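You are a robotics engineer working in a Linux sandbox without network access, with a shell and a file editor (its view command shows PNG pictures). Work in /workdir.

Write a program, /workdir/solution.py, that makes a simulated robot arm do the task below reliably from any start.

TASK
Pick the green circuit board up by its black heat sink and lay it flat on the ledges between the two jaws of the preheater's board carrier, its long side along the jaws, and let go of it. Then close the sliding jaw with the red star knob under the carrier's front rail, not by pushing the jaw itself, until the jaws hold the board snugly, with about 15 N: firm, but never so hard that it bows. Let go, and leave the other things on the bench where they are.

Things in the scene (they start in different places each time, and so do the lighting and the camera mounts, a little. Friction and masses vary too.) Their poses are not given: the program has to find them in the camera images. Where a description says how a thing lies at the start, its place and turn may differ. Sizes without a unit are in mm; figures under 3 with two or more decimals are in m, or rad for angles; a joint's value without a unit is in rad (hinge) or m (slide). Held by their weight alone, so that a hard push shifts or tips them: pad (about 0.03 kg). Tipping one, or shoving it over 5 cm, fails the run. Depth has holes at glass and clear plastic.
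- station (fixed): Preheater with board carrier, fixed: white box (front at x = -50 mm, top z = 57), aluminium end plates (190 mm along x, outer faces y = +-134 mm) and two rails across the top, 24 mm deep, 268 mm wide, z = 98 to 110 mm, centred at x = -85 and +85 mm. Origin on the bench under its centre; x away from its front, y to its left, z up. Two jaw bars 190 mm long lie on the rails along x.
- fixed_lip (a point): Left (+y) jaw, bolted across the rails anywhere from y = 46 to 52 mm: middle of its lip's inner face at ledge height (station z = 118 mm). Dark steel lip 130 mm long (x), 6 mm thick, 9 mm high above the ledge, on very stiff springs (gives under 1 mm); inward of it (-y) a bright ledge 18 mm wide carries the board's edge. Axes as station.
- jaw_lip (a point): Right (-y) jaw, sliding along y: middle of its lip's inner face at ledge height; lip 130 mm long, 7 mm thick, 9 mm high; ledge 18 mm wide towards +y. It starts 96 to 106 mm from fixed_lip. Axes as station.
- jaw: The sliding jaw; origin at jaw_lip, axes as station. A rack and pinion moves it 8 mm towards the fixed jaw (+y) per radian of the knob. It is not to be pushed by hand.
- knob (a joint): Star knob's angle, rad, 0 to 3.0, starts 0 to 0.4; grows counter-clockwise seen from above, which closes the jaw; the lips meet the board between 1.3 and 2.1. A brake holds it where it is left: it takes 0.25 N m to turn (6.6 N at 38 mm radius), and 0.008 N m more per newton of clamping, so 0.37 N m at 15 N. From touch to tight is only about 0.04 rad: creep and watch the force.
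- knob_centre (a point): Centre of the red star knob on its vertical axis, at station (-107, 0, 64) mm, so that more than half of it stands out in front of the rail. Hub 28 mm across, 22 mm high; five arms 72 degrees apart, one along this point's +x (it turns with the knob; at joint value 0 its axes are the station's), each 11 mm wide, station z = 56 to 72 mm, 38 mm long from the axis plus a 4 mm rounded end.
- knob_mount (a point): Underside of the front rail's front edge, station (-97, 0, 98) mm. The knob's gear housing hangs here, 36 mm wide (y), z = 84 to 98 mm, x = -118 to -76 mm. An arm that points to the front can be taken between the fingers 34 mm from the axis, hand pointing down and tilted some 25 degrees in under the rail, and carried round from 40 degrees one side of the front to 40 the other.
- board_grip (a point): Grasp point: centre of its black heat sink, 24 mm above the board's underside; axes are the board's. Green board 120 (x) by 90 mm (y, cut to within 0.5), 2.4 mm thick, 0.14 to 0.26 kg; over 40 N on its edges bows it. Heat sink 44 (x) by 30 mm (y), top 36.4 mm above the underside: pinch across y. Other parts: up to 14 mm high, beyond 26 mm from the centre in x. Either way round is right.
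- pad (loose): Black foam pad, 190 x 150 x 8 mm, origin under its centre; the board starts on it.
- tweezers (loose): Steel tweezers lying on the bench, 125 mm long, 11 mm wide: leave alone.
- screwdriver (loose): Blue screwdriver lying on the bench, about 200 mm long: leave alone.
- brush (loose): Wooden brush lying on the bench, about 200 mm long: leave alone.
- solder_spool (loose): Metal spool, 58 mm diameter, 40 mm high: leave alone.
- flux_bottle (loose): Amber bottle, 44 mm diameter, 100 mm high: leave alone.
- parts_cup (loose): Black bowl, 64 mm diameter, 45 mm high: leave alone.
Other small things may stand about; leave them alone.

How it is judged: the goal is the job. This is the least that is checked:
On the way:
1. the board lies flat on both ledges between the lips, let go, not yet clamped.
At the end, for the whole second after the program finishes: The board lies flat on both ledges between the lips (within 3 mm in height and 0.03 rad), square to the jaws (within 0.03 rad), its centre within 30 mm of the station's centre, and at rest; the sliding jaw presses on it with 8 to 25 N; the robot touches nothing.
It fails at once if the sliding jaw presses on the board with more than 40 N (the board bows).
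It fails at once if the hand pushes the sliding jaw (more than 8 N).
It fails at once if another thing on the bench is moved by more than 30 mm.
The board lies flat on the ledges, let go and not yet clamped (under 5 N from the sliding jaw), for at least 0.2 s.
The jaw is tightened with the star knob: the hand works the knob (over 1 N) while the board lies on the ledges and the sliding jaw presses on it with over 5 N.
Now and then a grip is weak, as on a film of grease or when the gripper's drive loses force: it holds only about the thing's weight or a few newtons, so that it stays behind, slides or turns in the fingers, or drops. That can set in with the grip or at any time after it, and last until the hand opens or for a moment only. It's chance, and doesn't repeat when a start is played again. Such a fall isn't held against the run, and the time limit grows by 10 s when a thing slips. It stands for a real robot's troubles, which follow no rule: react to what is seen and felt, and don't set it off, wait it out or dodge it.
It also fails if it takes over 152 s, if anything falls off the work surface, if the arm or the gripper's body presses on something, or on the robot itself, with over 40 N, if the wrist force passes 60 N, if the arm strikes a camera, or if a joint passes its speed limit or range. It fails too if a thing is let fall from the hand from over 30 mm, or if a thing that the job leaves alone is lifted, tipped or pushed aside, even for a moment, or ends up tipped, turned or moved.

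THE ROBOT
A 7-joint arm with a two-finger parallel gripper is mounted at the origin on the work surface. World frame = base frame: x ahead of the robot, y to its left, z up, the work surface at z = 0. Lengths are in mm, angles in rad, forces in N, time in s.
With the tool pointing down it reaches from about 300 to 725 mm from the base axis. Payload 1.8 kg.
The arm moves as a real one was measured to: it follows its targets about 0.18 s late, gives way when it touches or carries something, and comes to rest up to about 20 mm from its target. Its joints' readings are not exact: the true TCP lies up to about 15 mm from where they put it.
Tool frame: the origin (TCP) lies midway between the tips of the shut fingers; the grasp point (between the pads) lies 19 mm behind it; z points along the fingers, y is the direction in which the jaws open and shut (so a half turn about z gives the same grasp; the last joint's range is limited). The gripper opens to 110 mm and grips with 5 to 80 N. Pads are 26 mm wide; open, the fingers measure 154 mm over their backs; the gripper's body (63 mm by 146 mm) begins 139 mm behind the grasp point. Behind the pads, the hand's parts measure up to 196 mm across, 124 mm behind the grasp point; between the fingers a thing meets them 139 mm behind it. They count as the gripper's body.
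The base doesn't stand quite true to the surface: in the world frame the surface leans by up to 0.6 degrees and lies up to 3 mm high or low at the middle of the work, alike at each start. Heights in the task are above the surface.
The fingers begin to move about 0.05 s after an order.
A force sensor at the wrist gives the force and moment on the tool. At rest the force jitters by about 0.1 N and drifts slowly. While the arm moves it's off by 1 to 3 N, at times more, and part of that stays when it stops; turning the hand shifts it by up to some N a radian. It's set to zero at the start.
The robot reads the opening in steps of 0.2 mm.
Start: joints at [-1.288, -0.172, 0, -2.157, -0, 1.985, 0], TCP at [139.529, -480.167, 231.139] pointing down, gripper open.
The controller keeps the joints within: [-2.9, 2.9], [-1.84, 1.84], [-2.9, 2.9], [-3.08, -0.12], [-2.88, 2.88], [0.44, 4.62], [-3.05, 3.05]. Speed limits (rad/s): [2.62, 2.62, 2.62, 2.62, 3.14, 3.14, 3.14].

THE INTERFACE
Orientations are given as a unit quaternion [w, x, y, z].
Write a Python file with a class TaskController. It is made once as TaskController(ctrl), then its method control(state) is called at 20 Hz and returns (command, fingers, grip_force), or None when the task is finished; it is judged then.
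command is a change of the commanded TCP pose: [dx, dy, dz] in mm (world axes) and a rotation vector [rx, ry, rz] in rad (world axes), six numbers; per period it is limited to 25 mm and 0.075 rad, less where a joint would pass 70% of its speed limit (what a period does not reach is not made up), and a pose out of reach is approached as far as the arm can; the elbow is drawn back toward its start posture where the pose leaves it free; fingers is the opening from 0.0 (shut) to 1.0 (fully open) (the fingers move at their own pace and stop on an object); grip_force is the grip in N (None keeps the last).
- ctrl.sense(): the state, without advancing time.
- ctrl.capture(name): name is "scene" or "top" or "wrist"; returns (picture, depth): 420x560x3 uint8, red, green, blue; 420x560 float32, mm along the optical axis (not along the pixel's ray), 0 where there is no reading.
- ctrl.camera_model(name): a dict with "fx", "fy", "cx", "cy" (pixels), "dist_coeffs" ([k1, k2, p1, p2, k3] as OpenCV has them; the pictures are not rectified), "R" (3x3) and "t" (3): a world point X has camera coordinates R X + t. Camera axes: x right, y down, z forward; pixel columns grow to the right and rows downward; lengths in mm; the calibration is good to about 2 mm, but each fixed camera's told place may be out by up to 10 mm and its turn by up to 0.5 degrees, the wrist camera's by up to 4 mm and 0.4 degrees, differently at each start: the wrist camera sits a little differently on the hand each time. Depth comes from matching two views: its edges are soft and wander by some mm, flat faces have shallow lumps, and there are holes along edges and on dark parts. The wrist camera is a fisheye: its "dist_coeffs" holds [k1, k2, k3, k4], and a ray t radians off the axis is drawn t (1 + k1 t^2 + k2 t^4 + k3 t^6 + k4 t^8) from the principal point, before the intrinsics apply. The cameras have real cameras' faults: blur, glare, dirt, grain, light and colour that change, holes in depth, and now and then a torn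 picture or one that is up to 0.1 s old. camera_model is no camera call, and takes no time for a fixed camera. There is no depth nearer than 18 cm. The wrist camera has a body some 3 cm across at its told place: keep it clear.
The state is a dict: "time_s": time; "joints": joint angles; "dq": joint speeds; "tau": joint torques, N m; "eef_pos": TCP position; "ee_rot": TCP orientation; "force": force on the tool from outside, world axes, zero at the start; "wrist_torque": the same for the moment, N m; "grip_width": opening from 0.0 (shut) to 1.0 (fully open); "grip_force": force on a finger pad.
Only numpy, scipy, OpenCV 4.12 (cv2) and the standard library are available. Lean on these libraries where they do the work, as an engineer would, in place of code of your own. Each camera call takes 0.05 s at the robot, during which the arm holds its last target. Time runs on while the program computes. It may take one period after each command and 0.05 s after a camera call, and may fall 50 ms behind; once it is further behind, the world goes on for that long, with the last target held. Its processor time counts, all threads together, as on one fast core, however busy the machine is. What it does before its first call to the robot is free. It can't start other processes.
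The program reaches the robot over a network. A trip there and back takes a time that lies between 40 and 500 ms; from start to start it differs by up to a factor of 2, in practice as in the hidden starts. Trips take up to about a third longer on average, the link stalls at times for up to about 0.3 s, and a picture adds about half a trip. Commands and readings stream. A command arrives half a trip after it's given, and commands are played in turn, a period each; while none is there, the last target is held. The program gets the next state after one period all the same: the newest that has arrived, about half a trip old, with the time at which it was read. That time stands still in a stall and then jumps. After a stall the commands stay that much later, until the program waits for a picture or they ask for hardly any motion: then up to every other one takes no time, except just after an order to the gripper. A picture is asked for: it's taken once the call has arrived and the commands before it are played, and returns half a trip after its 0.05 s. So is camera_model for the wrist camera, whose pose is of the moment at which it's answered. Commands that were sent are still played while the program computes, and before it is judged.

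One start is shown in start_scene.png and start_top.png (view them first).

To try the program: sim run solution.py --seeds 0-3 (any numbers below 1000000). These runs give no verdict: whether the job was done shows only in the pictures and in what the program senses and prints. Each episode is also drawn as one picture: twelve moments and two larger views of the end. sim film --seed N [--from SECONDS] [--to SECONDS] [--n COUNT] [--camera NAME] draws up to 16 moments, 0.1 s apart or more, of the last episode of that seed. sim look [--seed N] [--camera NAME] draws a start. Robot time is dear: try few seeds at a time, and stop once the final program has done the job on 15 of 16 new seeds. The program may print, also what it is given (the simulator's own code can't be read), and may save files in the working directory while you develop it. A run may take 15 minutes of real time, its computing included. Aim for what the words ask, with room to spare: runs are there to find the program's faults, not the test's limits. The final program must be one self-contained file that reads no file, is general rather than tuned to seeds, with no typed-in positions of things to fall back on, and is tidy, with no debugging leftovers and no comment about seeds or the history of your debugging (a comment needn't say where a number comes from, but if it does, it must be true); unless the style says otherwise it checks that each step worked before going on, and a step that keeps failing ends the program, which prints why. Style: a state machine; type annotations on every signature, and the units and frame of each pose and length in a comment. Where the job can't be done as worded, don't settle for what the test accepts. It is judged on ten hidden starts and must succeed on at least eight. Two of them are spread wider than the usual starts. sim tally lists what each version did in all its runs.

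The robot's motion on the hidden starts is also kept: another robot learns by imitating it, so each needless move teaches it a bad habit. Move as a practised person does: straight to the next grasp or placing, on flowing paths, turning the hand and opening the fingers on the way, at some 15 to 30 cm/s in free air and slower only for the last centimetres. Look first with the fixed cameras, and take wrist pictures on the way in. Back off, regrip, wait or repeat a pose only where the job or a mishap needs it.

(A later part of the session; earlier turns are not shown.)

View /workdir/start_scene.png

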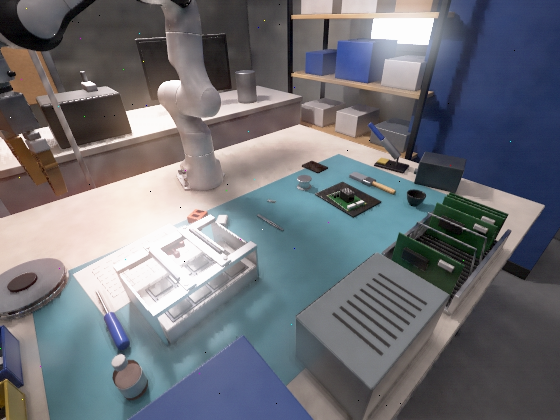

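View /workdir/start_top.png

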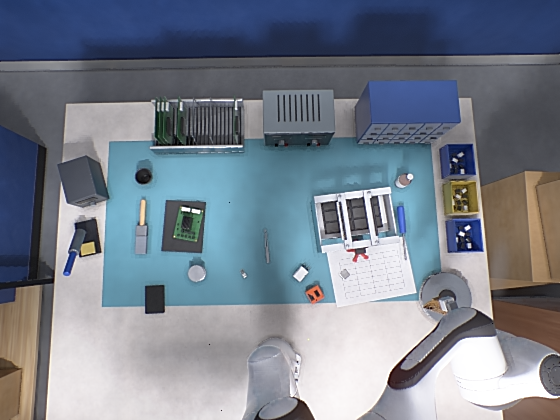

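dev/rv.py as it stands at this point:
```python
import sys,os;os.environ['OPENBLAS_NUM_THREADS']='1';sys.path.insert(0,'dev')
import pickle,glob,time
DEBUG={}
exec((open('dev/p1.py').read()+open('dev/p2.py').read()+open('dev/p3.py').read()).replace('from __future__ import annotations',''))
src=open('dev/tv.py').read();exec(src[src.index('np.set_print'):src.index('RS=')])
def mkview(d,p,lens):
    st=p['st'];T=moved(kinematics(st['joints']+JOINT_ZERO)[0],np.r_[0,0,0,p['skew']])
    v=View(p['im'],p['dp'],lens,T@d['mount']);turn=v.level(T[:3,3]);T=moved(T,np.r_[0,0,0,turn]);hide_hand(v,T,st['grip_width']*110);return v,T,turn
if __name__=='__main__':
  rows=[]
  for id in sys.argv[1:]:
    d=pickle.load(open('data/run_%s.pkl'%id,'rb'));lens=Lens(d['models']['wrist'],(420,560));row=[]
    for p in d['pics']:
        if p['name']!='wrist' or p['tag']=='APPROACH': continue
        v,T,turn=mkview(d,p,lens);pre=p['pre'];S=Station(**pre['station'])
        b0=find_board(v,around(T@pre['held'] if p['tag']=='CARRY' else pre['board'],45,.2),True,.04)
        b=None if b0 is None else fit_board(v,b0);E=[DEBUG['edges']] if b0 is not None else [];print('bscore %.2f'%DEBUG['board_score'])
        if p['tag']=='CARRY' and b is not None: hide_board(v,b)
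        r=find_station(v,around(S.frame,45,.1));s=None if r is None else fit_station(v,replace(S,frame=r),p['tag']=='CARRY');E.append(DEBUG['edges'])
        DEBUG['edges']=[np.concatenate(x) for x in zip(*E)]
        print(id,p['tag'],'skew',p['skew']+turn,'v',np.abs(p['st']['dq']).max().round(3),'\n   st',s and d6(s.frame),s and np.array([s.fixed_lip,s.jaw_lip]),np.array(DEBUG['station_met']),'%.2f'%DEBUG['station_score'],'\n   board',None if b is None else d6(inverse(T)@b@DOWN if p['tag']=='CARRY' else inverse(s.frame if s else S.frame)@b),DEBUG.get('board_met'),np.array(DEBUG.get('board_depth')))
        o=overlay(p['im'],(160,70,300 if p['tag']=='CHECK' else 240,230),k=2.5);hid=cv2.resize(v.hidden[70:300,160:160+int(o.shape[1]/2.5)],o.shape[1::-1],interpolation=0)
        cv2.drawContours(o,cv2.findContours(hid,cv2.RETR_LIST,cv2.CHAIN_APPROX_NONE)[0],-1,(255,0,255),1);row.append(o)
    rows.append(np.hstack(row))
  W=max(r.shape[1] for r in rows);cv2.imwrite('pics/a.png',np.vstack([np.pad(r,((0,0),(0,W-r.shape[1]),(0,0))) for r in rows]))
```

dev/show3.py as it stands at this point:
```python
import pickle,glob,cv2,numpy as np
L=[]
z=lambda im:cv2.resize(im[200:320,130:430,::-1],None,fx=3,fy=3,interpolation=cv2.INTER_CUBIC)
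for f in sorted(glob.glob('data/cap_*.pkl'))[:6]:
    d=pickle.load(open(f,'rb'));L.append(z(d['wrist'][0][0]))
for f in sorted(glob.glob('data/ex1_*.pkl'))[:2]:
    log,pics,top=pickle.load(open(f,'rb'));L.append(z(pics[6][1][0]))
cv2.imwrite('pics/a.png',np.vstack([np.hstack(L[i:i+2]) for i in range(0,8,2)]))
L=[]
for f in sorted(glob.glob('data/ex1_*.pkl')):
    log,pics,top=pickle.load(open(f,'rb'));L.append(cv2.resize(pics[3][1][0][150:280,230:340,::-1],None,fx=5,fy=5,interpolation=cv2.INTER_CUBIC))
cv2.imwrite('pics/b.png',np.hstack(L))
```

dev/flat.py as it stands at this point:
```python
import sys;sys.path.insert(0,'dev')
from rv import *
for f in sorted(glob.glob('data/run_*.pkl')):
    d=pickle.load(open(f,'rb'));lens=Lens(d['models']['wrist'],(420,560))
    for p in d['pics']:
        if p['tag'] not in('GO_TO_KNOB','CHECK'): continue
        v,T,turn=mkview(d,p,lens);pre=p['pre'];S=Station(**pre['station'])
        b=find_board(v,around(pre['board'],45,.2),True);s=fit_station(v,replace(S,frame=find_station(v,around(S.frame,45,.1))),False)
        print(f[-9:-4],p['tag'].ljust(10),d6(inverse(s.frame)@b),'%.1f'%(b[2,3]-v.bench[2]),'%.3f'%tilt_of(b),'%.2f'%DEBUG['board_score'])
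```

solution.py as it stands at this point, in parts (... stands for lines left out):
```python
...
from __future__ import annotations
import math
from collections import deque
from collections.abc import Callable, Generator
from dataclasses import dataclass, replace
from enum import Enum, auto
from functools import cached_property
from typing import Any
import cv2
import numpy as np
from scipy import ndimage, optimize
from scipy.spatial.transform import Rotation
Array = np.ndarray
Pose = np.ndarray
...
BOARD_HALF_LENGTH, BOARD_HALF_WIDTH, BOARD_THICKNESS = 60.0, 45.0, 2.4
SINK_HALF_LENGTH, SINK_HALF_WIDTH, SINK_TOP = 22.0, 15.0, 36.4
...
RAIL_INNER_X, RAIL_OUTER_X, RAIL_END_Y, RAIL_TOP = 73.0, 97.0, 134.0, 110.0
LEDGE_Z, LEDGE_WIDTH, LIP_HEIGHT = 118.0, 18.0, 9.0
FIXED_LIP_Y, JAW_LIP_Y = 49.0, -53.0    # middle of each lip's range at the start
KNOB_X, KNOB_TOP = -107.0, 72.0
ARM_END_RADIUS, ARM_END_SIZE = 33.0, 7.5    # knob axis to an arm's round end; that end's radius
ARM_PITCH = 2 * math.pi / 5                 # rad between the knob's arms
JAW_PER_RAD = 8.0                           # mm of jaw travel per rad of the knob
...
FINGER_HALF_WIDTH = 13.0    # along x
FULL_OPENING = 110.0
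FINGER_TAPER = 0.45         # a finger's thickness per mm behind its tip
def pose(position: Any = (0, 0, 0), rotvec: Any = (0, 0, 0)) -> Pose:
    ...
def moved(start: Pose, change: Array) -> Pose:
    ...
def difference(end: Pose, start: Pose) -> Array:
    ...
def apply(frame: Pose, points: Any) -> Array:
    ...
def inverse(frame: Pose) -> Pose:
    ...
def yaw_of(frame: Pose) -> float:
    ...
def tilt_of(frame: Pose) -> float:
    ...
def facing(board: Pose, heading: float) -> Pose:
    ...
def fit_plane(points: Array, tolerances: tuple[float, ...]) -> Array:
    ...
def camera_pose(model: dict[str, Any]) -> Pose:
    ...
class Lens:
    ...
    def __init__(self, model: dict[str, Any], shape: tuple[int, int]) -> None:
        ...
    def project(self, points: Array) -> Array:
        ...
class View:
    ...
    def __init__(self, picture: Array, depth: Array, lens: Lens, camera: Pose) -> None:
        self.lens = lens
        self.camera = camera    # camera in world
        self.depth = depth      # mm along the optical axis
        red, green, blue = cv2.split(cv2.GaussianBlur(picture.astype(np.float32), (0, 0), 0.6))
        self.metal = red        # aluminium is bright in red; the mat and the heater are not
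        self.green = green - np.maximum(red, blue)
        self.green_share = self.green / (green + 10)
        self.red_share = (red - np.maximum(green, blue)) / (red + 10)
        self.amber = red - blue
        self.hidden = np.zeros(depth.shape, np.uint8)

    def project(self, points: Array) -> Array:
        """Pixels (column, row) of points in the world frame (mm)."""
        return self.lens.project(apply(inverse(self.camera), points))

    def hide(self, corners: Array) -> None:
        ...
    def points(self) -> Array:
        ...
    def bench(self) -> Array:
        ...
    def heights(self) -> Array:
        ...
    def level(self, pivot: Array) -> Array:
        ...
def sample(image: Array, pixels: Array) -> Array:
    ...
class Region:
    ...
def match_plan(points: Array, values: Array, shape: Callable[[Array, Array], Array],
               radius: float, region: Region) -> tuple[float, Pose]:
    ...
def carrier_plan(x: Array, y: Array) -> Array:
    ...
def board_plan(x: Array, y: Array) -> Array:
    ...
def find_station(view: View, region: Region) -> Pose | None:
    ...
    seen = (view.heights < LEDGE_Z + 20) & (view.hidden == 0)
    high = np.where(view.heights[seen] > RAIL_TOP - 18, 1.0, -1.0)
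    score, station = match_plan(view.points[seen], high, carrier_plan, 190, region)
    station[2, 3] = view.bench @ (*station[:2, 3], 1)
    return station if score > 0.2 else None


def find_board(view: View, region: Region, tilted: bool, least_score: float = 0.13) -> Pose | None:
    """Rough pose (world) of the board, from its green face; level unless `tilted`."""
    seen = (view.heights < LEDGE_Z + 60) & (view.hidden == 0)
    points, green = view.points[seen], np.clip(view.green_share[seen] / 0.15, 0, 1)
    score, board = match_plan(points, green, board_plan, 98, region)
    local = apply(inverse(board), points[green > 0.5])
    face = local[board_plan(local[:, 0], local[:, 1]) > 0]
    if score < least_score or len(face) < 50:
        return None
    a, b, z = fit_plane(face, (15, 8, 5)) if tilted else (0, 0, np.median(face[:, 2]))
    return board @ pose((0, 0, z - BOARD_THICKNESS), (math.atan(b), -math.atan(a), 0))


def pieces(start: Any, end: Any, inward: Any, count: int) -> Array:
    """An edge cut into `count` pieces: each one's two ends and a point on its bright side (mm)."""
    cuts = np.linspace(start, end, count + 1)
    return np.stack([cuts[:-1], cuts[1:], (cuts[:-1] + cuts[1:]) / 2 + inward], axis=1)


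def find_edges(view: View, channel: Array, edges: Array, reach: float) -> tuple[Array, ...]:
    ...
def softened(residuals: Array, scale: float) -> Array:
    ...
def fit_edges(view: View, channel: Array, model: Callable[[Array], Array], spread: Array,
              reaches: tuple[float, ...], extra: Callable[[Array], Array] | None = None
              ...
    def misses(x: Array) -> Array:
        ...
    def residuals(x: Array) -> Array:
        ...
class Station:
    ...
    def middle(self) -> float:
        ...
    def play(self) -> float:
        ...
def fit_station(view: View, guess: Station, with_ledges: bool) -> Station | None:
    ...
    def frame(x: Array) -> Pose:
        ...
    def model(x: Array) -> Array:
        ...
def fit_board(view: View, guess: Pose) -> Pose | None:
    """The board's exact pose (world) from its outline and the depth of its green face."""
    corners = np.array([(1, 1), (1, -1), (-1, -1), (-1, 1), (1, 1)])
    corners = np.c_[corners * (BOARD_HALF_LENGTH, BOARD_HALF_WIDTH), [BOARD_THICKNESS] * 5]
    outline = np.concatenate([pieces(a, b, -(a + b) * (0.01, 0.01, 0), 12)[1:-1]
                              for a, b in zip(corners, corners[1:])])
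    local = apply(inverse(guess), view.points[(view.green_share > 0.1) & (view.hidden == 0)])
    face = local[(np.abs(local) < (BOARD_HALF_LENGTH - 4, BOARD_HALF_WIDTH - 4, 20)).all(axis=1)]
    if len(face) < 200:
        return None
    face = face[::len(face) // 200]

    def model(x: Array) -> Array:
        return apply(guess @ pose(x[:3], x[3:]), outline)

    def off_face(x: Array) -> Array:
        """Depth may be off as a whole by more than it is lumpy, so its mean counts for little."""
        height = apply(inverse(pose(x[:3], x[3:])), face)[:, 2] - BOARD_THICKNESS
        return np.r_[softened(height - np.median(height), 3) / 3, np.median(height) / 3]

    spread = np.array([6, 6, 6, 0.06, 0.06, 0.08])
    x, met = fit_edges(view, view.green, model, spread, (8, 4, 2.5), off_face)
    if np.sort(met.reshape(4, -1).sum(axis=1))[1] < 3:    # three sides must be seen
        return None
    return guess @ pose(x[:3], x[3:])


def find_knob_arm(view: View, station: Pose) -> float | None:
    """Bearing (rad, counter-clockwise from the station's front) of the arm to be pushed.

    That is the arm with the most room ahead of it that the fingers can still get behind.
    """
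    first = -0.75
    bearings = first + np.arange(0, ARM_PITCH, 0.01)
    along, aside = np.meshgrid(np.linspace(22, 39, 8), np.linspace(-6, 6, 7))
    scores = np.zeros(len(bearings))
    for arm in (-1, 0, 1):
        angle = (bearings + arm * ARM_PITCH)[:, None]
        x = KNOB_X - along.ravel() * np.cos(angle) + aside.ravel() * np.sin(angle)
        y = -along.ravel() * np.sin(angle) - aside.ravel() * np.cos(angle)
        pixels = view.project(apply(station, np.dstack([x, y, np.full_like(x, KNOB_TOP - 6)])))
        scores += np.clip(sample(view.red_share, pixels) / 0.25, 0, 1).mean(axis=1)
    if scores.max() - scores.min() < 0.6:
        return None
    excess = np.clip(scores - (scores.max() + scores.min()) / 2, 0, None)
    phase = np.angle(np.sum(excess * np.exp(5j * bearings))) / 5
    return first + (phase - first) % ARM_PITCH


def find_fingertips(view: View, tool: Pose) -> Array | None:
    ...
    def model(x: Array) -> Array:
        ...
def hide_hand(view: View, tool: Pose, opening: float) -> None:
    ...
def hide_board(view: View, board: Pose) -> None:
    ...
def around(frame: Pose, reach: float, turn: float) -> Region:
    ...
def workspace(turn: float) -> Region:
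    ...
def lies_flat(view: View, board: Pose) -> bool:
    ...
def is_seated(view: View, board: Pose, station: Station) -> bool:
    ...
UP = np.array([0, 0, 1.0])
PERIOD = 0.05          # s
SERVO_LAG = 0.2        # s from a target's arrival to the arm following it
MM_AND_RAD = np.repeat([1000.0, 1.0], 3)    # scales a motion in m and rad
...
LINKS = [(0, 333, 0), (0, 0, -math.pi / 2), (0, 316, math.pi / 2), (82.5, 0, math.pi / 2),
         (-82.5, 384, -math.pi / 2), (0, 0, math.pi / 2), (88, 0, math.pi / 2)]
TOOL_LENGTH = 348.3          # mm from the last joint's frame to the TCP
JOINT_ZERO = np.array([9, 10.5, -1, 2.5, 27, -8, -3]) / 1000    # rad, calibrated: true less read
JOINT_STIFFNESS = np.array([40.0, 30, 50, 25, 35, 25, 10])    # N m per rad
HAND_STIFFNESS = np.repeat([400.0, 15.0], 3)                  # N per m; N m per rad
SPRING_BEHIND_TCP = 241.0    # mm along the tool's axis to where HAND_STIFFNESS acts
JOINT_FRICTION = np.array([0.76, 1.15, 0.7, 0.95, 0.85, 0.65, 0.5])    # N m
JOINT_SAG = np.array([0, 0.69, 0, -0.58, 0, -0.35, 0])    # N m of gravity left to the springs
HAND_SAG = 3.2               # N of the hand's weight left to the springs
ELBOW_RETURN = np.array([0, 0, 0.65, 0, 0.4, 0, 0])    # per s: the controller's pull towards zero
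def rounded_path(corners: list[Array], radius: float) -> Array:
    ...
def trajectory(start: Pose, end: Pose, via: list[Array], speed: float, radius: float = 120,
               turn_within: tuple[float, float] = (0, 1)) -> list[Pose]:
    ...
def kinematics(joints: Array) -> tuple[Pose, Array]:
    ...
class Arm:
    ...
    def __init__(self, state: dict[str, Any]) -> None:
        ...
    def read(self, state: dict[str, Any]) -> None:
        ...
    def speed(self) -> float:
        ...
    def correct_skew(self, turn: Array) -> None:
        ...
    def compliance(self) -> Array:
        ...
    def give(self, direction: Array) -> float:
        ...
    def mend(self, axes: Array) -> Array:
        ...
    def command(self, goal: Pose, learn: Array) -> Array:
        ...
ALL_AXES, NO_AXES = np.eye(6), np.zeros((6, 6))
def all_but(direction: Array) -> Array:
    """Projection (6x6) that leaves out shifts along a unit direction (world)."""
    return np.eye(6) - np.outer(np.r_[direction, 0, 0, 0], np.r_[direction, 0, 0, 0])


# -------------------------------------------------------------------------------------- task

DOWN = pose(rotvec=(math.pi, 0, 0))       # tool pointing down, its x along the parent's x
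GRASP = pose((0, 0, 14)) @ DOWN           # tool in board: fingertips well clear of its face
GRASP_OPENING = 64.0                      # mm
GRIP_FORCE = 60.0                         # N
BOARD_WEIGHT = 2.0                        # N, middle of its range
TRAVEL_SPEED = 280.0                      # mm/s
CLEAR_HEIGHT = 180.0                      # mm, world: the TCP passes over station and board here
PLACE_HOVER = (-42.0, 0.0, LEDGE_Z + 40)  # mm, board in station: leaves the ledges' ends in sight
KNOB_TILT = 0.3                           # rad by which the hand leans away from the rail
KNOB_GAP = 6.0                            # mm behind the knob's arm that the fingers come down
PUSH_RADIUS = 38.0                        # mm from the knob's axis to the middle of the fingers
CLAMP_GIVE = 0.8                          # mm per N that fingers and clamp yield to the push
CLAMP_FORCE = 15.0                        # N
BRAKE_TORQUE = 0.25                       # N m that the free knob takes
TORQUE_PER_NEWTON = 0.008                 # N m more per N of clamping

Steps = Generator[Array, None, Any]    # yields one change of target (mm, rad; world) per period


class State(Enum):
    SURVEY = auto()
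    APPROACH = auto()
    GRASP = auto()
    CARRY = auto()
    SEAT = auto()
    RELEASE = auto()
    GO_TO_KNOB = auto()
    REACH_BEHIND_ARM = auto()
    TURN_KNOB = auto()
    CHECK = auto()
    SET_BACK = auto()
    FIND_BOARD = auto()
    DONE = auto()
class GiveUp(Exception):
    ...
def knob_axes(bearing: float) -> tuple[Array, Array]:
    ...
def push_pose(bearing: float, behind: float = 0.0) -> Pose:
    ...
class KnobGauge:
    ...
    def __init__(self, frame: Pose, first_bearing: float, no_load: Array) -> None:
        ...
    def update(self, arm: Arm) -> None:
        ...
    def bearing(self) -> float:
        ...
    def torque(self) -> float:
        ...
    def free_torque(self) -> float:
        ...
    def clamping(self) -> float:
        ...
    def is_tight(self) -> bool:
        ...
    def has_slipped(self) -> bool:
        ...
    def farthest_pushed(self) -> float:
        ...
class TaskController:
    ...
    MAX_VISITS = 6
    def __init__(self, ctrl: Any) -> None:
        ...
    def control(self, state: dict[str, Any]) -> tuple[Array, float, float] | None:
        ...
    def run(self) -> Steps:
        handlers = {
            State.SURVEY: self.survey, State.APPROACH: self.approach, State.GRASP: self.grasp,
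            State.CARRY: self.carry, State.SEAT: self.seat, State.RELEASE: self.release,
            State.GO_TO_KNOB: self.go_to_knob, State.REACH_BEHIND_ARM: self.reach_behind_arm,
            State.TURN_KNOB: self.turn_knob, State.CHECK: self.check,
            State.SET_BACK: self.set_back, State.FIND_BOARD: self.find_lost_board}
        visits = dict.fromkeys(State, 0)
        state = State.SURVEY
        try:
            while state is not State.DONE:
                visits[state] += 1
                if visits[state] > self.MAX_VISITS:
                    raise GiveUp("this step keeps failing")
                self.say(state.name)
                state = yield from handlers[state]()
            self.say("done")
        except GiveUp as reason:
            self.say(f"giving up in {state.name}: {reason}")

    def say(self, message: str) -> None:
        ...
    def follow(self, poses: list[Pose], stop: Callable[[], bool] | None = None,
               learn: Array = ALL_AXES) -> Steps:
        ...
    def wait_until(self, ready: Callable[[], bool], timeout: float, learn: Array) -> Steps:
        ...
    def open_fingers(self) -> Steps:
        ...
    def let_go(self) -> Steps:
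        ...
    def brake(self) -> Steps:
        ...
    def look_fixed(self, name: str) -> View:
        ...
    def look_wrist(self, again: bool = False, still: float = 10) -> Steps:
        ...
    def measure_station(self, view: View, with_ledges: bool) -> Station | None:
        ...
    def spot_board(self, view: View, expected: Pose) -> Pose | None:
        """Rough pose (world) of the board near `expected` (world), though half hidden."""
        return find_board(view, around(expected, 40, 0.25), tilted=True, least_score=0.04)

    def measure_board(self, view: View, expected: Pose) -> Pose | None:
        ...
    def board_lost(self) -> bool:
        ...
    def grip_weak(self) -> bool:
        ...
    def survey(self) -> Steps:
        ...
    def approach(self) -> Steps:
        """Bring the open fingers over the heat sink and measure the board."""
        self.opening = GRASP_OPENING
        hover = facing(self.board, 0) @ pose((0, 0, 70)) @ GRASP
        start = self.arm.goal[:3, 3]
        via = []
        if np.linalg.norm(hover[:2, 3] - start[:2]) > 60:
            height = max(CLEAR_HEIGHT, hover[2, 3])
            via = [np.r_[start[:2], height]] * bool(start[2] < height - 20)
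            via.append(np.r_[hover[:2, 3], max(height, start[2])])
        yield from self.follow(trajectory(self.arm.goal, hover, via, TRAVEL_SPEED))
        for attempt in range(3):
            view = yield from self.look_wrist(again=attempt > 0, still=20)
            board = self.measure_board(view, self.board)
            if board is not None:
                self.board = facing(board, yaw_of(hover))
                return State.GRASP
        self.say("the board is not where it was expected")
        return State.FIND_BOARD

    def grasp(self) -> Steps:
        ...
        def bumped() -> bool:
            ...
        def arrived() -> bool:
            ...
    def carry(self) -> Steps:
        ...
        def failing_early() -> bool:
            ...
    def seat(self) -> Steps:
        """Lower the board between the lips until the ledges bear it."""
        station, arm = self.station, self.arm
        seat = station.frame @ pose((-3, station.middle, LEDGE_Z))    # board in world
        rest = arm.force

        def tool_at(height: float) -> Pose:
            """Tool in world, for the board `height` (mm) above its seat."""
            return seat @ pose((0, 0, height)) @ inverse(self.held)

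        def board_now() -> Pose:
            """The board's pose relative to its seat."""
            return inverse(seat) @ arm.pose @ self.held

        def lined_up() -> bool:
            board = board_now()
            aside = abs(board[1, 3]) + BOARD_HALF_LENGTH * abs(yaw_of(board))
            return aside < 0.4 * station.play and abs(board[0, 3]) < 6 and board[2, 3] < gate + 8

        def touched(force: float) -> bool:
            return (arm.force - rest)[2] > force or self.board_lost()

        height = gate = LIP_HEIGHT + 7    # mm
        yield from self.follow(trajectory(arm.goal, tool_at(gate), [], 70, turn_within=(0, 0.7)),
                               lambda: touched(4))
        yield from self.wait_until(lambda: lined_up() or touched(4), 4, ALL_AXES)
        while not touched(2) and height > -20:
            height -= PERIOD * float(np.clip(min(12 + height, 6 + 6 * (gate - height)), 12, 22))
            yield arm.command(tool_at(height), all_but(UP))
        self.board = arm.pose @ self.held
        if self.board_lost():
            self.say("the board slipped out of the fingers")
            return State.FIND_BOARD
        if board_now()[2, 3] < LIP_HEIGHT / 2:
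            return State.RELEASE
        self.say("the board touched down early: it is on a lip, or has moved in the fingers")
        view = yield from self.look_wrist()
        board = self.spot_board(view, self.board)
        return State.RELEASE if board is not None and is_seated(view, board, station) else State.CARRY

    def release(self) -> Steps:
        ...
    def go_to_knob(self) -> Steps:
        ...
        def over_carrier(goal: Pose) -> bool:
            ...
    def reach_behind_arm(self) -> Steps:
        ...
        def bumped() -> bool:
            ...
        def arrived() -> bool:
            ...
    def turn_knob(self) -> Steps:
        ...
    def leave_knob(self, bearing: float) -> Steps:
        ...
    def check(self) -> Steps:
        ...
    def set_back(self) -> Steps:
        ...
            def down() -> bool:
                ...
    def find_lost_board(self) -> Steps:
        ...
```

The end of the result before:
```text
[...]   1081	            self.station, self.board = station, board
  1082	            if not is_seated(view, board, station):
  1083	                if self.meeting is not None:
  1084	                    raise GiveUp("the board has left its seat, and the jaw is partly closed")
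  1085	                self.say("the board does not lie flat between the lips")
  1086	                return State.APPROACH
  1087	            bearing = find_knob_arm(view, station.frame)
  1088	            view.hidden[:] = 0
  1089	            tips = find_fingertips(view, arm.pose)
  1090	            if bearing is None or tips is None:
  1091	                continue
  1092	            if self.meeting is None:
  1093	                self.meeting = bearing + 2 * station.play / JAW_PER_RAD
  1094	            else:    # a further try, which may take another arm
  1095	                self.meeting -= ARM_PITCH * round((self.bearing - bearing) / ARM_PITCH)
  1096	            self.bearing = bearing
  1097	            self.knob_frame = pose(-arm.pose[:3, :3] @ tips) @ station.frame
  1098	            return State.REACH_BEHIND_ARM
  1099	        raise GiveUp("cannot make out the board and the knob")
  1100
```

```bash
cd /workdir; cat > dev/off.py <<'E'
import sys,os;os.environ['OPENBLAS_NUM_THREADS']='1';sys.path.insert(0,'.')
import pickle,glob,numpy as np,cv2,solution as S
from solution import *
np.set_printoptions(precision=2,suppress=True,linewidth=170)
sc=[];mp=S.match_plan
def m2(*a): r=mp(*a);sc.append(r[0]);return r
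S.match_plan=m2
xy=lambda T:None if T is None else np.r_[T[:3,3],yaw_of(T)]
def fixed(im,dp,m):
    v=View(im,dp,Lens(m,dp.shape),camera_pose(m));v.points[...,2]=v.heights;v.bench=np.zeros(3);return v
for f in sorted(glob.glob('data/cap_*.pkl')):
    d=pickle.load(open(f,'rb'));o=[]
    for n in('top','scene'):
        v=fixed(*d[n][0],d[n][1]);s=find_station(v,workspace(1.));b=find_board(v,workspace(1.57),False);o+=[xy(s),xy(b),np.array(sc[-2:])]
        if n=='top': hide_board(v,b);find_board(v,workspace(1.57),False);o.append('false %.2f |'%sc[-1])
    print(*o)
rng=np.random.default_rng(0)
def degrade(im,k):
    x=im.astype(float)
    if k==1: x=x*.45+rng.normal(0,3,x.shape)
    if k==2: x=x*.6+80
    if k==3: x=x*[1.15,1,.8]
    if k==4: x=x*[.85,1,1.2]
    if k==5: x=cv2.GaussianBlur(x*1.5,(0,0),1.2)
    return x.clip(0,255).astype(np.uint8)
res={}
for f in sorted(glob.glob('data/run_*.pkl')):
    d=pickle.load(open(f,'rb'));lens=Lens(d['models']['wrist'],(420,560));seen=set()
    for p in d['pics']:
        tag=p['tag']
        if tag in seen or tag not in('SURVEY','APPROACH','CARRY','GO_TO_KNOB'): continue
        seen.add(tag);ref=None
        for k in range(6):
            im=degrade(p['im'],k);pre=p['pre'];st=p['st'];out=None
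            if tag=='SURVEY':
                b=find_board(fixed(im,p['dp'],d['models']['top']),workspace(1.57),False);out=None if b is None else b[:2,3]/10
            else:
                T=moved(kinematics(st['joints']+JOINT_ZERO)[0],np.r_[0,0,0,p['skew']]);v=View(im,p['dp'],lens,T@d['mount']);T=moved(T,np.r_[0,0,0,v.level(T[:3,3])]);hide_hand(v,T,st['grip_width']*110)
                b=find_board(v,around(T@pre['held'] if tag=='CARRY' else pre['board'],40,.25),True,.04);S0=Station(**pre['station'])
                if b is not None and tag!='GO_TO_KNOB': b=fit_board(v,b)
                if b is not None and tag=='APPROACH': out=b[:3,3]
                elif b is not None:
                    if tag=='CARRY': hide_board(v,b)
                    s=fit_station(v,replace(S0,frame=find_station(v,around(S0.frame,45,.1))),tag=='CARRY')
                    if s and tag=='CARRY': L=facing(inverse(s.frame)@b,0);out=np.r_[L[1,3]-s.middle,60*yaw_of(L),s.play,L[2,3]/3]
                    elif s:
                        ok=is_seated(v,b,s);a=find_knob_arm(v,s.frame);v.hidden[:]=0;t=find_fingertips(v,T)
                        if ok and a is not None and t is not None: out=np.r_[s.frame[:2,3],a*38,t[:2]]
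            if k==0: ref=out
            res.setdefault((tag,k),[]).append(np.nan if out is None or ref is None else np.abs(out-ref).max())
for k,v in res.items(): print(k,np.array(v).round(1))
E
python3 dev/off.py
```

```text
[ 630.  -160.     0.     0.2] [580.   305.     7.72  -0.31] [0.64 0.33] false 0.05 | [ 630.  -175.     0.     0.2] [595.   285.     9.49  -0.25] [0.37 0.19]
[580.   275.     0.    -0.22] [535.   -90.     8.01   0.47] [0.66 0.32] false 0.03 | [575.   260.     0.    -0.22] [535.   -95.     6.73   0.59] [0.31 0.2 ]
[565.   305.     0.    -0.16] [ 540.   -195.      8.6    -0.19] [0.63 0.32] false 0.03 | [550.   295.     0.    -0.16] [ 530.   -190.      8.08   -0.19] [0.31 0.3 ]
[ 600.   -275.      0.      0.02] [530.   195.     6.36  -0.49] [0.65 0.33] false 0.02 | [ 590.   -245.      0.      0.14] [540.   195.     7.94  -0.49] [0.39 0.23]
[570.   280.     0.    -0.16] [505.   -85.     7.97   0.29] [0.65 0.33] false 0.06 | [565.   260.     0.    -0.16] [510.   -90.     6.82   0.35] [0.3  0.24]
[ 625.  -255.     0.    -0.1] [610.   240.     8.29  -0.37] [0.64 0.23] false 0.02 | [ 630.   -240.      0.     -0.04] [605.   250.     7.49   1.13] [0.41 0.16]
[455.   250.     0.    -0.04] [ 540.   -125.      9.74   -0.31] [0.7  0.31] false 0.06 | [455.  250.    0.   -0.1] [ 550.   -120.      7.97   -0.31] [0.28 0.21]
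[ 580.  -300.     0.    -0.1] [570.   315.     8.48   0.59] [0.64 0.34] false 0.04 | [ 580.  -280.     0.    -0.1] [580.   315.     6.09   0.59] [0.44 0.24]
('SURVEY', 0) [0. 0. 0. 0. 0. 0. 0. 0. 0. 0. 0.]
('SURVEY', 1) [0.  0.  0.  0.  0.5 0.  0.  0.  0.5 0.5 0. ]
('SURVEY', 2) [0.  0.  0.  0.  0.  0.  nan 0.  0.5 nan 0. ]
('SURVEY', 3) [ 0.   0.   0.5  0.5  0.5  0.   9.  36.5  0.  52.   0.5]
('SURVEY', 4) [nan 0.  0.  0.5 0.  0.  nan nan 0.  nan 0.5]
('SURVEY', 5) [0.  0.  0.  0.  0.5 0.  0.5 0.  0.5 0.5 0. ]
('APPROACH', 0) [0. 0. 0. 0. 0. 0. 0. 0. 0. 0. 0.]
('APPROACH', 1) [0.6 1.2 1.1 0.7 0.9 0.6 0.6 1.1 1.  0.5 0.3]
('APPROACH', 2) [0.3 nan 0.1 nan nan nan nan 0.1 0.1 0.4 0.1]
('APPROACH', 3) [0.3 0.5 0.5 0.3 0.5 0.2 0.5 0.7 0.2 0.6 0.5]
('APPROACH', 4) [0.4 0.8 nan nan 0.3 0.8 nan 1.2 0.3 0.9 1.1]
('APPROACH', 5) [0.6 1.2 1.1 1.  0.9 0.9 0.8 0.8 1.2 0.3 1.2]
('CARRY', 0) [ 0.  0. nan  0.  0.  0.  0.  0.  0.  0.  0.]
('CARRY', 1) [0.3 0.8 nan 0.2 0.5 0.4 0.2 0.3 0.2 0.6 0.2]
('CARRY', 2) [0.1 nan nan nan nan nan nan 0.2 0.1 0.1 0.1]
('CARRY', 3) [0.2 0.2 nan nan 0.2 0.2 0.3 0.5 0.3 0.3 0.2]
('CARRY', 4) [0.3 0.2 nan nan 0.1 0.7 nan 0.6 0.3 0.6 0.7]
('CARRY', 5) [0.1 0.5 nan 0.5 0.2 0.3 nan 0.5 0.8 0.7 0.6]
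('GO_TO_KNOB', 0) [0. 0. 0. 0. 0. 0. 0. 0. 0. 0. 0.]
('GO_TO_KNOB', 1) [0.3 0.1 0.1 0.2 0.1 nan 0.  0.1 0.2 0.1 0.1]
('GO_TO_KNOB', 2) [0.2 0.1 0.  0.2 0.2 nan 0.1 0.2 0.1 0.1 0. ]
('GO_TO_KNOB', 3) [0.2 0.3 0.3 0.2 0.2 nan 0.3 0.3 0.2 0.4 0.3]
('GO_TO_KNOB', 4) [0.3 0.2 0.1 0.2 0.1 0.2 nan 0.6 nan 0.2 0.1]
('GO_TO_KNOB', 5) [0.6 0.2 0.4 0.6 0.3 nan 0.8 0.4 0.4 0.7 0.5]
```

```bash
cd /workdir; cat > dev/gs.py <<'E'
src=open('dev/off.py').read();exec(src[:src.index("for f in sorted(glob.glob('data/cap_")])
for f in sorted(glob.glob('data/run_*.pkl')+glob.glob('data/old2/run_*.pkl')):
    d=pickle.load(open(f,'rb'));lens=Lens(d['models']['wrist'],(420,560));o=[];seen=set()
    for p in d['pics']:
        if p['tag'] in seen or p['tag'] not in('SURVEY','APPROACH','CARRY','GO_TO_KNOB'): continue
        seen.add(p['tag']);st=p['st'];pre=p['pre']
        if p['name']=='top': v=fixed(p['im'],p['dp'],d['models']['top']);b=find_board(v,workspace(1.57),False)
        else:
            T=kinematics(st['joints']+JOINT_ZERO)[0];v=View(p['im'],p['dp'],lens,T@d['mount']);v.level(T[:3,3]);hide_hand(v,T,st['grip_width']*110);b=find_board(v,around(T@pre['held'] if p['tag']=='CARRY' else pre['board'],40,.25),True,.04)
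        if b is None: continue
        L=apply(inverse(b),v.points);m=(board_plan(L[...,0],L[...,1])>0)&(abs(L[...,2]-2)<8)&(v.hidden==0)
        mat=(abs(v.heights)<8)&(abs(v.points[...,0]-540)<170)&(abs(v.points[...,1])<450);c=np.median(p['im'][mat],axis=0)
        o.append('%s b %.2f sc %.2f mat G/B %.2f R/G %.2f |'%(p['tag'][:3],np.median(v.green_share[m]),sc[-1],c[1]/c[2],c[0]/c[1]))
    print(*o)
E
python3 dev/gs.py
```

```text
SUR b 0.21 sc 0.34 mat G/B 0.94 R/G 0.71 | APP b 0.19 sc 0.29 mat G/B 0.85 R/G 0.62 | CAR b 0.22 sc 0.15 mat G/B 0.85 R/G 0.61 | GO_ b 0.12 sc 0.24 mat G/B 0.86 R/G 0.63 |
SUR b 0.17 sc 0.32 mat G/B 0.91 R/G 0.72 | APP b 0.25 sc 0.28 mat G/B 0.94 R/G 0.74 | CAR b 0.19 sc 0.16 mat G/B 0.93 R/G 0.73 | GO_ b 0.25 sc 0.29 mat G/B 0.94 R/G 0.73 |
SUR b 0.09 sc 0.23 mat G/B 0.87 R/G 0.67 | APP b 0.22 sc 0.30 mat G/B 0.92 R/G 0.75 | CAR b 0.26 sc 0.14 mat G/B 0.92 R/G 0.77 | GO_ b 0.24 sc 0.28 mat G/B 0.92 R/G 0.74 |
SUR b 0.19 sc 0.33 mat G/B 0.90 R/G 0.69 | APP b 0.21 sc 0.31 mat G/B 0.90 R/G 0.65 | CAR b 0.21 sc 0.14 mat G/B 0.90 R/G 0.66 | GO_ b 0.22 sc 0.28 mat G/B 0.91 R/G 0.66 |
SUR b 0.20 sc 0.33 mat G/B 0.94 R/G 0.71 | APP b 0.25 sc 0.27 mat G/B 0.94 R/G 0.69 | CAR b 0.28 sc 0.16 mat G/B 0.94 R/G 0.69 | GO_ b 0.28 sc 0.29 mat G/B 0.94 R/G 0.69 |
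SUR b 0.17 sc 0.31 mat G/B 0.91 R/G 0.72 | APP b 0.14 sc 0.24 mat G/B 0.90 R/G 0.71 | CAR b 0.14 sc 0.12 mat G/B 0.90 R/G 0.71 | GO_ b 0.17 sc 0.27 mat G/B 0.90 R/G 0.70 |
SUR b 0.24 sc 0.32 mat G/B 0.95 R/G 0.70 | APP b 0.18 sc 0.26 mat G/B 0.96 R/G 0.74 | CAR b 0.13 sc 0.12 mat G/B 0.97 R/G 0.72 | GO_ b 0.18 sc 0.28 mat G/B 0.97 R/G 0.72 |
SUR b 0.19 sc 0.33 mat G/B 0.91 R/G 0.71 | APP b 0.24 sc 0.32 mat G/B 0.90 R/G 0.70 | CAR b 0.23 sc 0.15 mat G/B 0.89 R/G 0.71 | GO_ b 0.24 sc 0.29 mat G/B 0.89 R/G 0.74 |
SUR b 0.16 sc 0.32 mat G/B 0.92 R/G 0.73 | APP b 0.25 sc 0.28 mat G/B 0.90 R/G 0.70 | CAR b 0.27 sc 0.15 mat G/B 0.89 R/G 0.65 | GO_ b 0.25 sc 0.29 mat G/B 0.90 R/G 0.66 |
SUR b 0.19 sc 0.32 mat G/B 0.92 R/G 0.73 | APP b 0.23 sc 0.28 mat G/B 0.93 R/G 0.70 | CAR b 0.20 sc 0.14 mat G/B 0.92 R/G 0.66 | GO_ b 0.25 sc 0.29 mat G/B 0.93 R/G 0.71 |
SUR b 0.23 sc 0.34 mat G/B 0.93 R/G 0.72 | APP b 0.18 sc 0.31 mat G/B 0.89 R/G 0.73 | GO_ b 0.19 sc 0.28 mat G/B 0.88 R/G 0.70 |
SUR b 0.21 sc 0.31 mat G/B 0.96 R/G 0.74 | APP b 0.17 sc 0.26 mat G/B 0.91 R/G 0.74 | CAR b 0.09 sc 0.10 mat G/B 0.90 R/G 0.74 | GO_ b 0.17 sc 0.27 mat G/B 0.90 R/G 0.71 |
SUR b 0.21 sc 0.32 mat G/B 0.91 R/G 0.70 | APP b 0.24 sc 0.29 mat G/B 1.05 R/G 0.73 | CAR b 0.20 sc 0.13 mat G/B 1.05 R/G 0.73 | GO_ b 0.29 sc 0.28 mat G/B 1.05 R/G 0.71 |
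SUR b 0.19 sc 0.32 mat G/B 0.94 R/G 0.72 | APP b 0.22 sc 0.28 mat G/B 0.97 R/G 0.72 | CAR b 0.19 sc 0.14 mat G/B 0.95 R/G 0.72 | GO_ b 0.17 sc 0.28 mat G/B 0.97 R/G 0.70 |
SUR b 0.10 sc 0.23 mat G/B 0.94 R/G 0.73 | APP b 0.15 sc 0.25 mat G/B 0.82 R/G 0.69 | CAR b 0.16 sc 0.13 mat G/B 0.83 R/G 0.72 | GO_ b 0.11 sc 0.23 mat G/B 0.83 R/G 0.75 |
SUR b 0.12 sc 0.29 mat G/B 0.96 R/G 0.78 | APP b 0.22 sc 0.31 mat G/B 0.93 R/G 0.69 | CAR b 0.20 sc 0.17 mat G/B 0.93 R/G 0.68 | GO_ b 0.22 sc 0.29 mat G/B 0.93 R/G 0.67 |
SUR b 0.19 sc 0.33 mat G/B 0.93 R/G 0.75 | APP b 0.20 sc 0.29 mat G/B 0.89 R/G 0.76 | CAR b 0.21 sc 0.15 mat G/B 0.89 R/G 0.75 | GO_ b 0.09 sc 0.20 mat G/B 0.88 R/G 0.73 |
SUR b 0.10 sc 0.23 mat G/B 0.93 R/G 0.72 | APP b 0.21 sc 0.27 mat G/B 0.92 R/G 0.70 | CAR b 0.26 sc 0.15 mat G/B 0.92 R/G 0.71 | GO_ b 0.26 sc 0.29 mat G/B 0.93 R/G 0.73 |
SUR b 0.17 sc 0.32 mat G/B 0.90 R/G 0.72 | APP b 0.24 sc 0.30 mat G/B 0.92 R/G 0.72 | CAR b 0.27 sc 0.14 mat G/B 0.93 R/G 0.70 | GO_ b 0.25 sc 0.29 mat G/B 0.93 R/G 0.71 |
```

```bash
cd /workdir; python3 - <<'E'
def sub(s,a,b):
    assert a in s,a
    return s.replace(a,b)
s=open('solution.py').read()
s=sub(s,'''        self.green = green - np.maximum(red, blue)
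        self.green_share = self.green / (green + 10)
        self.red_share = (red - np.maximum(green, blue)) / (red + 10)
        self.amber = red - blue
''','''        self.red_share = (red - np.maximum(green, blue)) / (red + 10)
        self.amber = red - blue
        # The light's colour varies: scale blue so that the bench just fails to count as green.
        on_bench = np.abs(self.heights) < 8
        balance = np.median((green / (blue + 1))[on_bench]) / 0.97 if on_bench.any() else 1.0
        self.green = green - np.maximum(red, blue * balance)
        self.green_share = self.green / (green + 10)
''')
a=s.index('def find_board(');b=s.index('def pieces(')
s=s[:a]+'''def green_face(view: View, board: Pose) -> Array:
    """The greenest points seen over the outline of `board` (world), in its frame (mm)."""
    seen = (view.heights < LEDGE_Z + 60) & (view.hidden == 0)
    local, share = apply(inverse(board), view.points[seen]), view.green_share[seen]
    inside = (np.abs(local[:, :2]) < (BOARD_HALF_LENGTH - 3, BOARD_HALF_WIDTH - 3)).all(axis=1)
    if not inside.any():
        return local[inside]
    return local[inside & (share > max(0.03, 0.55 * np.percentile(share[inside], 85)))]


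def find_board(view: View, region: Region, tilted: bool, least_score: float = 0.1) -> Pose | None:
    """Rough pose (world) of the board, from its green face; level unless `tilted`."""
    seen = (view.heights < LEDGE_Z + 60) & (view.hidden == 0)
    green = np.clip(view.green_share[seen] / 0.15, 0, 1)
    score, board = match_plan(view.points[seen], green, board_plan, 98, region)
    face = green_face(view, board)
    if score < least_score or len(face) < 50:
        return None
    a, b, z = fit_plane(face, (15, 8, 5)) if tilted else (0, 0, np.median(face[:, 2]))
    return board @ pose((0, 0, z - BOARD_THICKNESS), (math.atan(b), -math.atan(a), 0))


'''+s[b:]
a=s.index("    local = apply(inverse(guess), view.points[(view.green_share");b=s.index("    if len(face) < 200")
s=s[:a]+"    face = green_face(view, guess)\n"+s[b:]
s=sub(s,"least_score=0.04","least_score=0.025")
s=sub(s,'''            via = [np.r_[start[:2], height]] * bool(start[2] < height - 20)
''','''            if start[2] < height - 20:
                via.append(np.r_[start[:2], height])
''')
s=sub(s,'''        return State.RELEASE if board is not None and is_seated(view, board, station) else State.CARRY
''','''        seated = board is not None and is_seated(view, board, station)
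        return State.RELEASE if seated else State.CARRY
''')
s=sub(s,"np.clip(sample(view.red_share, pixels) / 0.25, 0, 1)","np.clip(sample(view.red_share, pixels) / 0.2, 0, 1)")
open('solution.py','w').write(s)
E
sed -i 's/True,.04/True,.025/' dev/off.py dev/gs.py; python3 dev/off.py; awk 'length>100' solution.py
```

```text
[ 630.  -160.     0.     0.2] [580.   305.     7.72  -0.31] [0.64 0.33] false 0.05 | [ 630.  -175.     0.     0.2] [595.   285.     9.49  -0.25] [0.37 0.19]
[580.   275.     0.    -0.22] [535.   -90.     8.51   0.47] [0.66 0.31] false 0.02 | [575.   260.     0.    -0.22] [530.   -95.     6.82   0.59] [0.31 0.19]
[565.   305.     0.    -0.16] [ 540.   -195.      8.57   -0.07] [0.63 0.32] false 0.02 | [550.   295.     0.    -0.16] [ 530.   -190.      7.58   -0.07] [0.31 0.3 ]
[ 600.   -275.      0.      0.02] [530.   195.     6.19  -0.49] [0.65 0.32] false 0.01 | [ 590.   -245.      0.      0.14] [540.   195.     8.28  -0.49] [0.39 0.23]
[570.   280.     0.    -0.16] [505.   -85.     8.18   0.29] [0.65 0.33] false 0.06 | [565.   260.     0.    -0.16] [510.   -90.     6.75   0.35] [0.3  0.24]
[ 625.  -255.     0.    -0.1] [610.   240.     8.19  -0.37] [0.64 0.27] false 0.03 | [ 630.   -240.      0.     -0.04] [605.   250.     7.33   1.13] [0.41 0.16]
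[455.   250.     0.    -0.04] [ 540.   -125.     10.21   -0.31] [0.7  0.31] false 0.06 | [455.  250.    0.   -0.1] [ 550.   -120.      7.99   -0.31] [0.28 0.21]
[ 580.  -300.     0.    -0.1] [570.   315.     8.93   0.59] [0.64 0.33] false 0.04 | [ 580.  -280.     0.    -0.1] [580.   315.     6.1    0.59] [0.44 0.24]
('SURVEY', 0) [0. 0. 0. 0. 0. 0. 0. 0. 0. 0. 0.]
('SURVEY', 1) [0.  0.  0.  0.  0.5 0.  0.  0.  0.5 0.5 0. ]
('SURVEY', 2) [0.5 0.  0.  0.  0.  0.  nan 0.  0.5 nan 0. ]
('SURVEY', 3) [0.  0.  0.  0.5 0.  0.5 nan 0.  0.  nan 0.5]
('SURVEY', 4) [0.5 0.5 0.5 0.5 0.  0.5 0.5 nan 0.  0.5 0.5]
('SURVEY', 5) [0.  0.  0.  0.  0.5 0.  0.5 0.  0.5 0.5 0. ]
('APPROACH', 0) [0. 0. 0. 0. 0. 0. 0. 0. 0. 0. 0.]
('APPROACH', 1) [0.9 0.9 1.2 0.7 0.9 0.8 0.5 0.3 0.7 0.3 0.3]
('APPROACH', 2) [0.  0.4 0.1 0.1 0.1 0.4 0.1 0.1 0.1 0.2 0. ]
('APPROACH', 3) [0.2 0.4 0.6 0.2 0.5 0.4 0.1 0.2 0.4 0.6 0.8]
('APPROACH', 4) [0.9 0.5 0.6 0.  0.3 0.7 0.2 1.4 0.6 0.4 0.6]
('APPROACH', 5) [1.6 1.3 1.  0.4 1.2 0.5 0.6 0.3 0.9 0.3 2.5]
('CARRY', 0) [ 0.  0. nan  0.  0.  0.  0.  0.  0.  0.  0.]
('CARRY', 1) [0.5 0.5 nan 0.3 0.7 0.5 0.3 0.3 0.4 0.5 0.3]
('CARRY', 2) [0.2 0.2 nan 0.1 0.2 0.  0.1 0.  0.1 0.1 0.2]
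('CARRY', 3) [0.4 0.3 nan 0.5 nan 0.3 0.3 0.6 0.4 0.3 0.5]
('CARRY', 4) [0.2 0.2 nan 0.2 0.4 0.2 0.1 0.1 0.1 0.1 0.2]
('CARRY', 5) [0.3 0.7 nan 0.3 0.7 0.2 nan 0.5 0.8 0.7 0.3]
('GO_TO_KNOB', 0) [0. 0. 0. 0. 0. 0. 0. 0. 0. 0. 0.]
('GO_TO_KNOB', 1) [0.3 0.  0.1 0.2 0.1 nan 0.  0.1 0.2 0.1 0.1]
('GO_TO_KNOB', 2) [0.2 0.1 0.  0.2 0.1 0.1 0.1 0.3 0.1 0.1 0. ]
('GO_TO_KNOB', 3) [0.2 0.3 0.3 0.1 0.2 nan 0.3 0.3 0.2 0.4 0.3]
('GO_TO_KNOB', 4) [0.3 0.2 0.1 0.3 0.1 0.2 nan 0.6 0.4 0.2 0.1]
('GO_TO_KNOB', 5) [0.6 0.2 0.4 0.6 0.3 nan 0.8 0.4 0.4 0.7 0.5]
    """Plan of the board (mm, board): positive where it is green, negative around and on the sink."""
```

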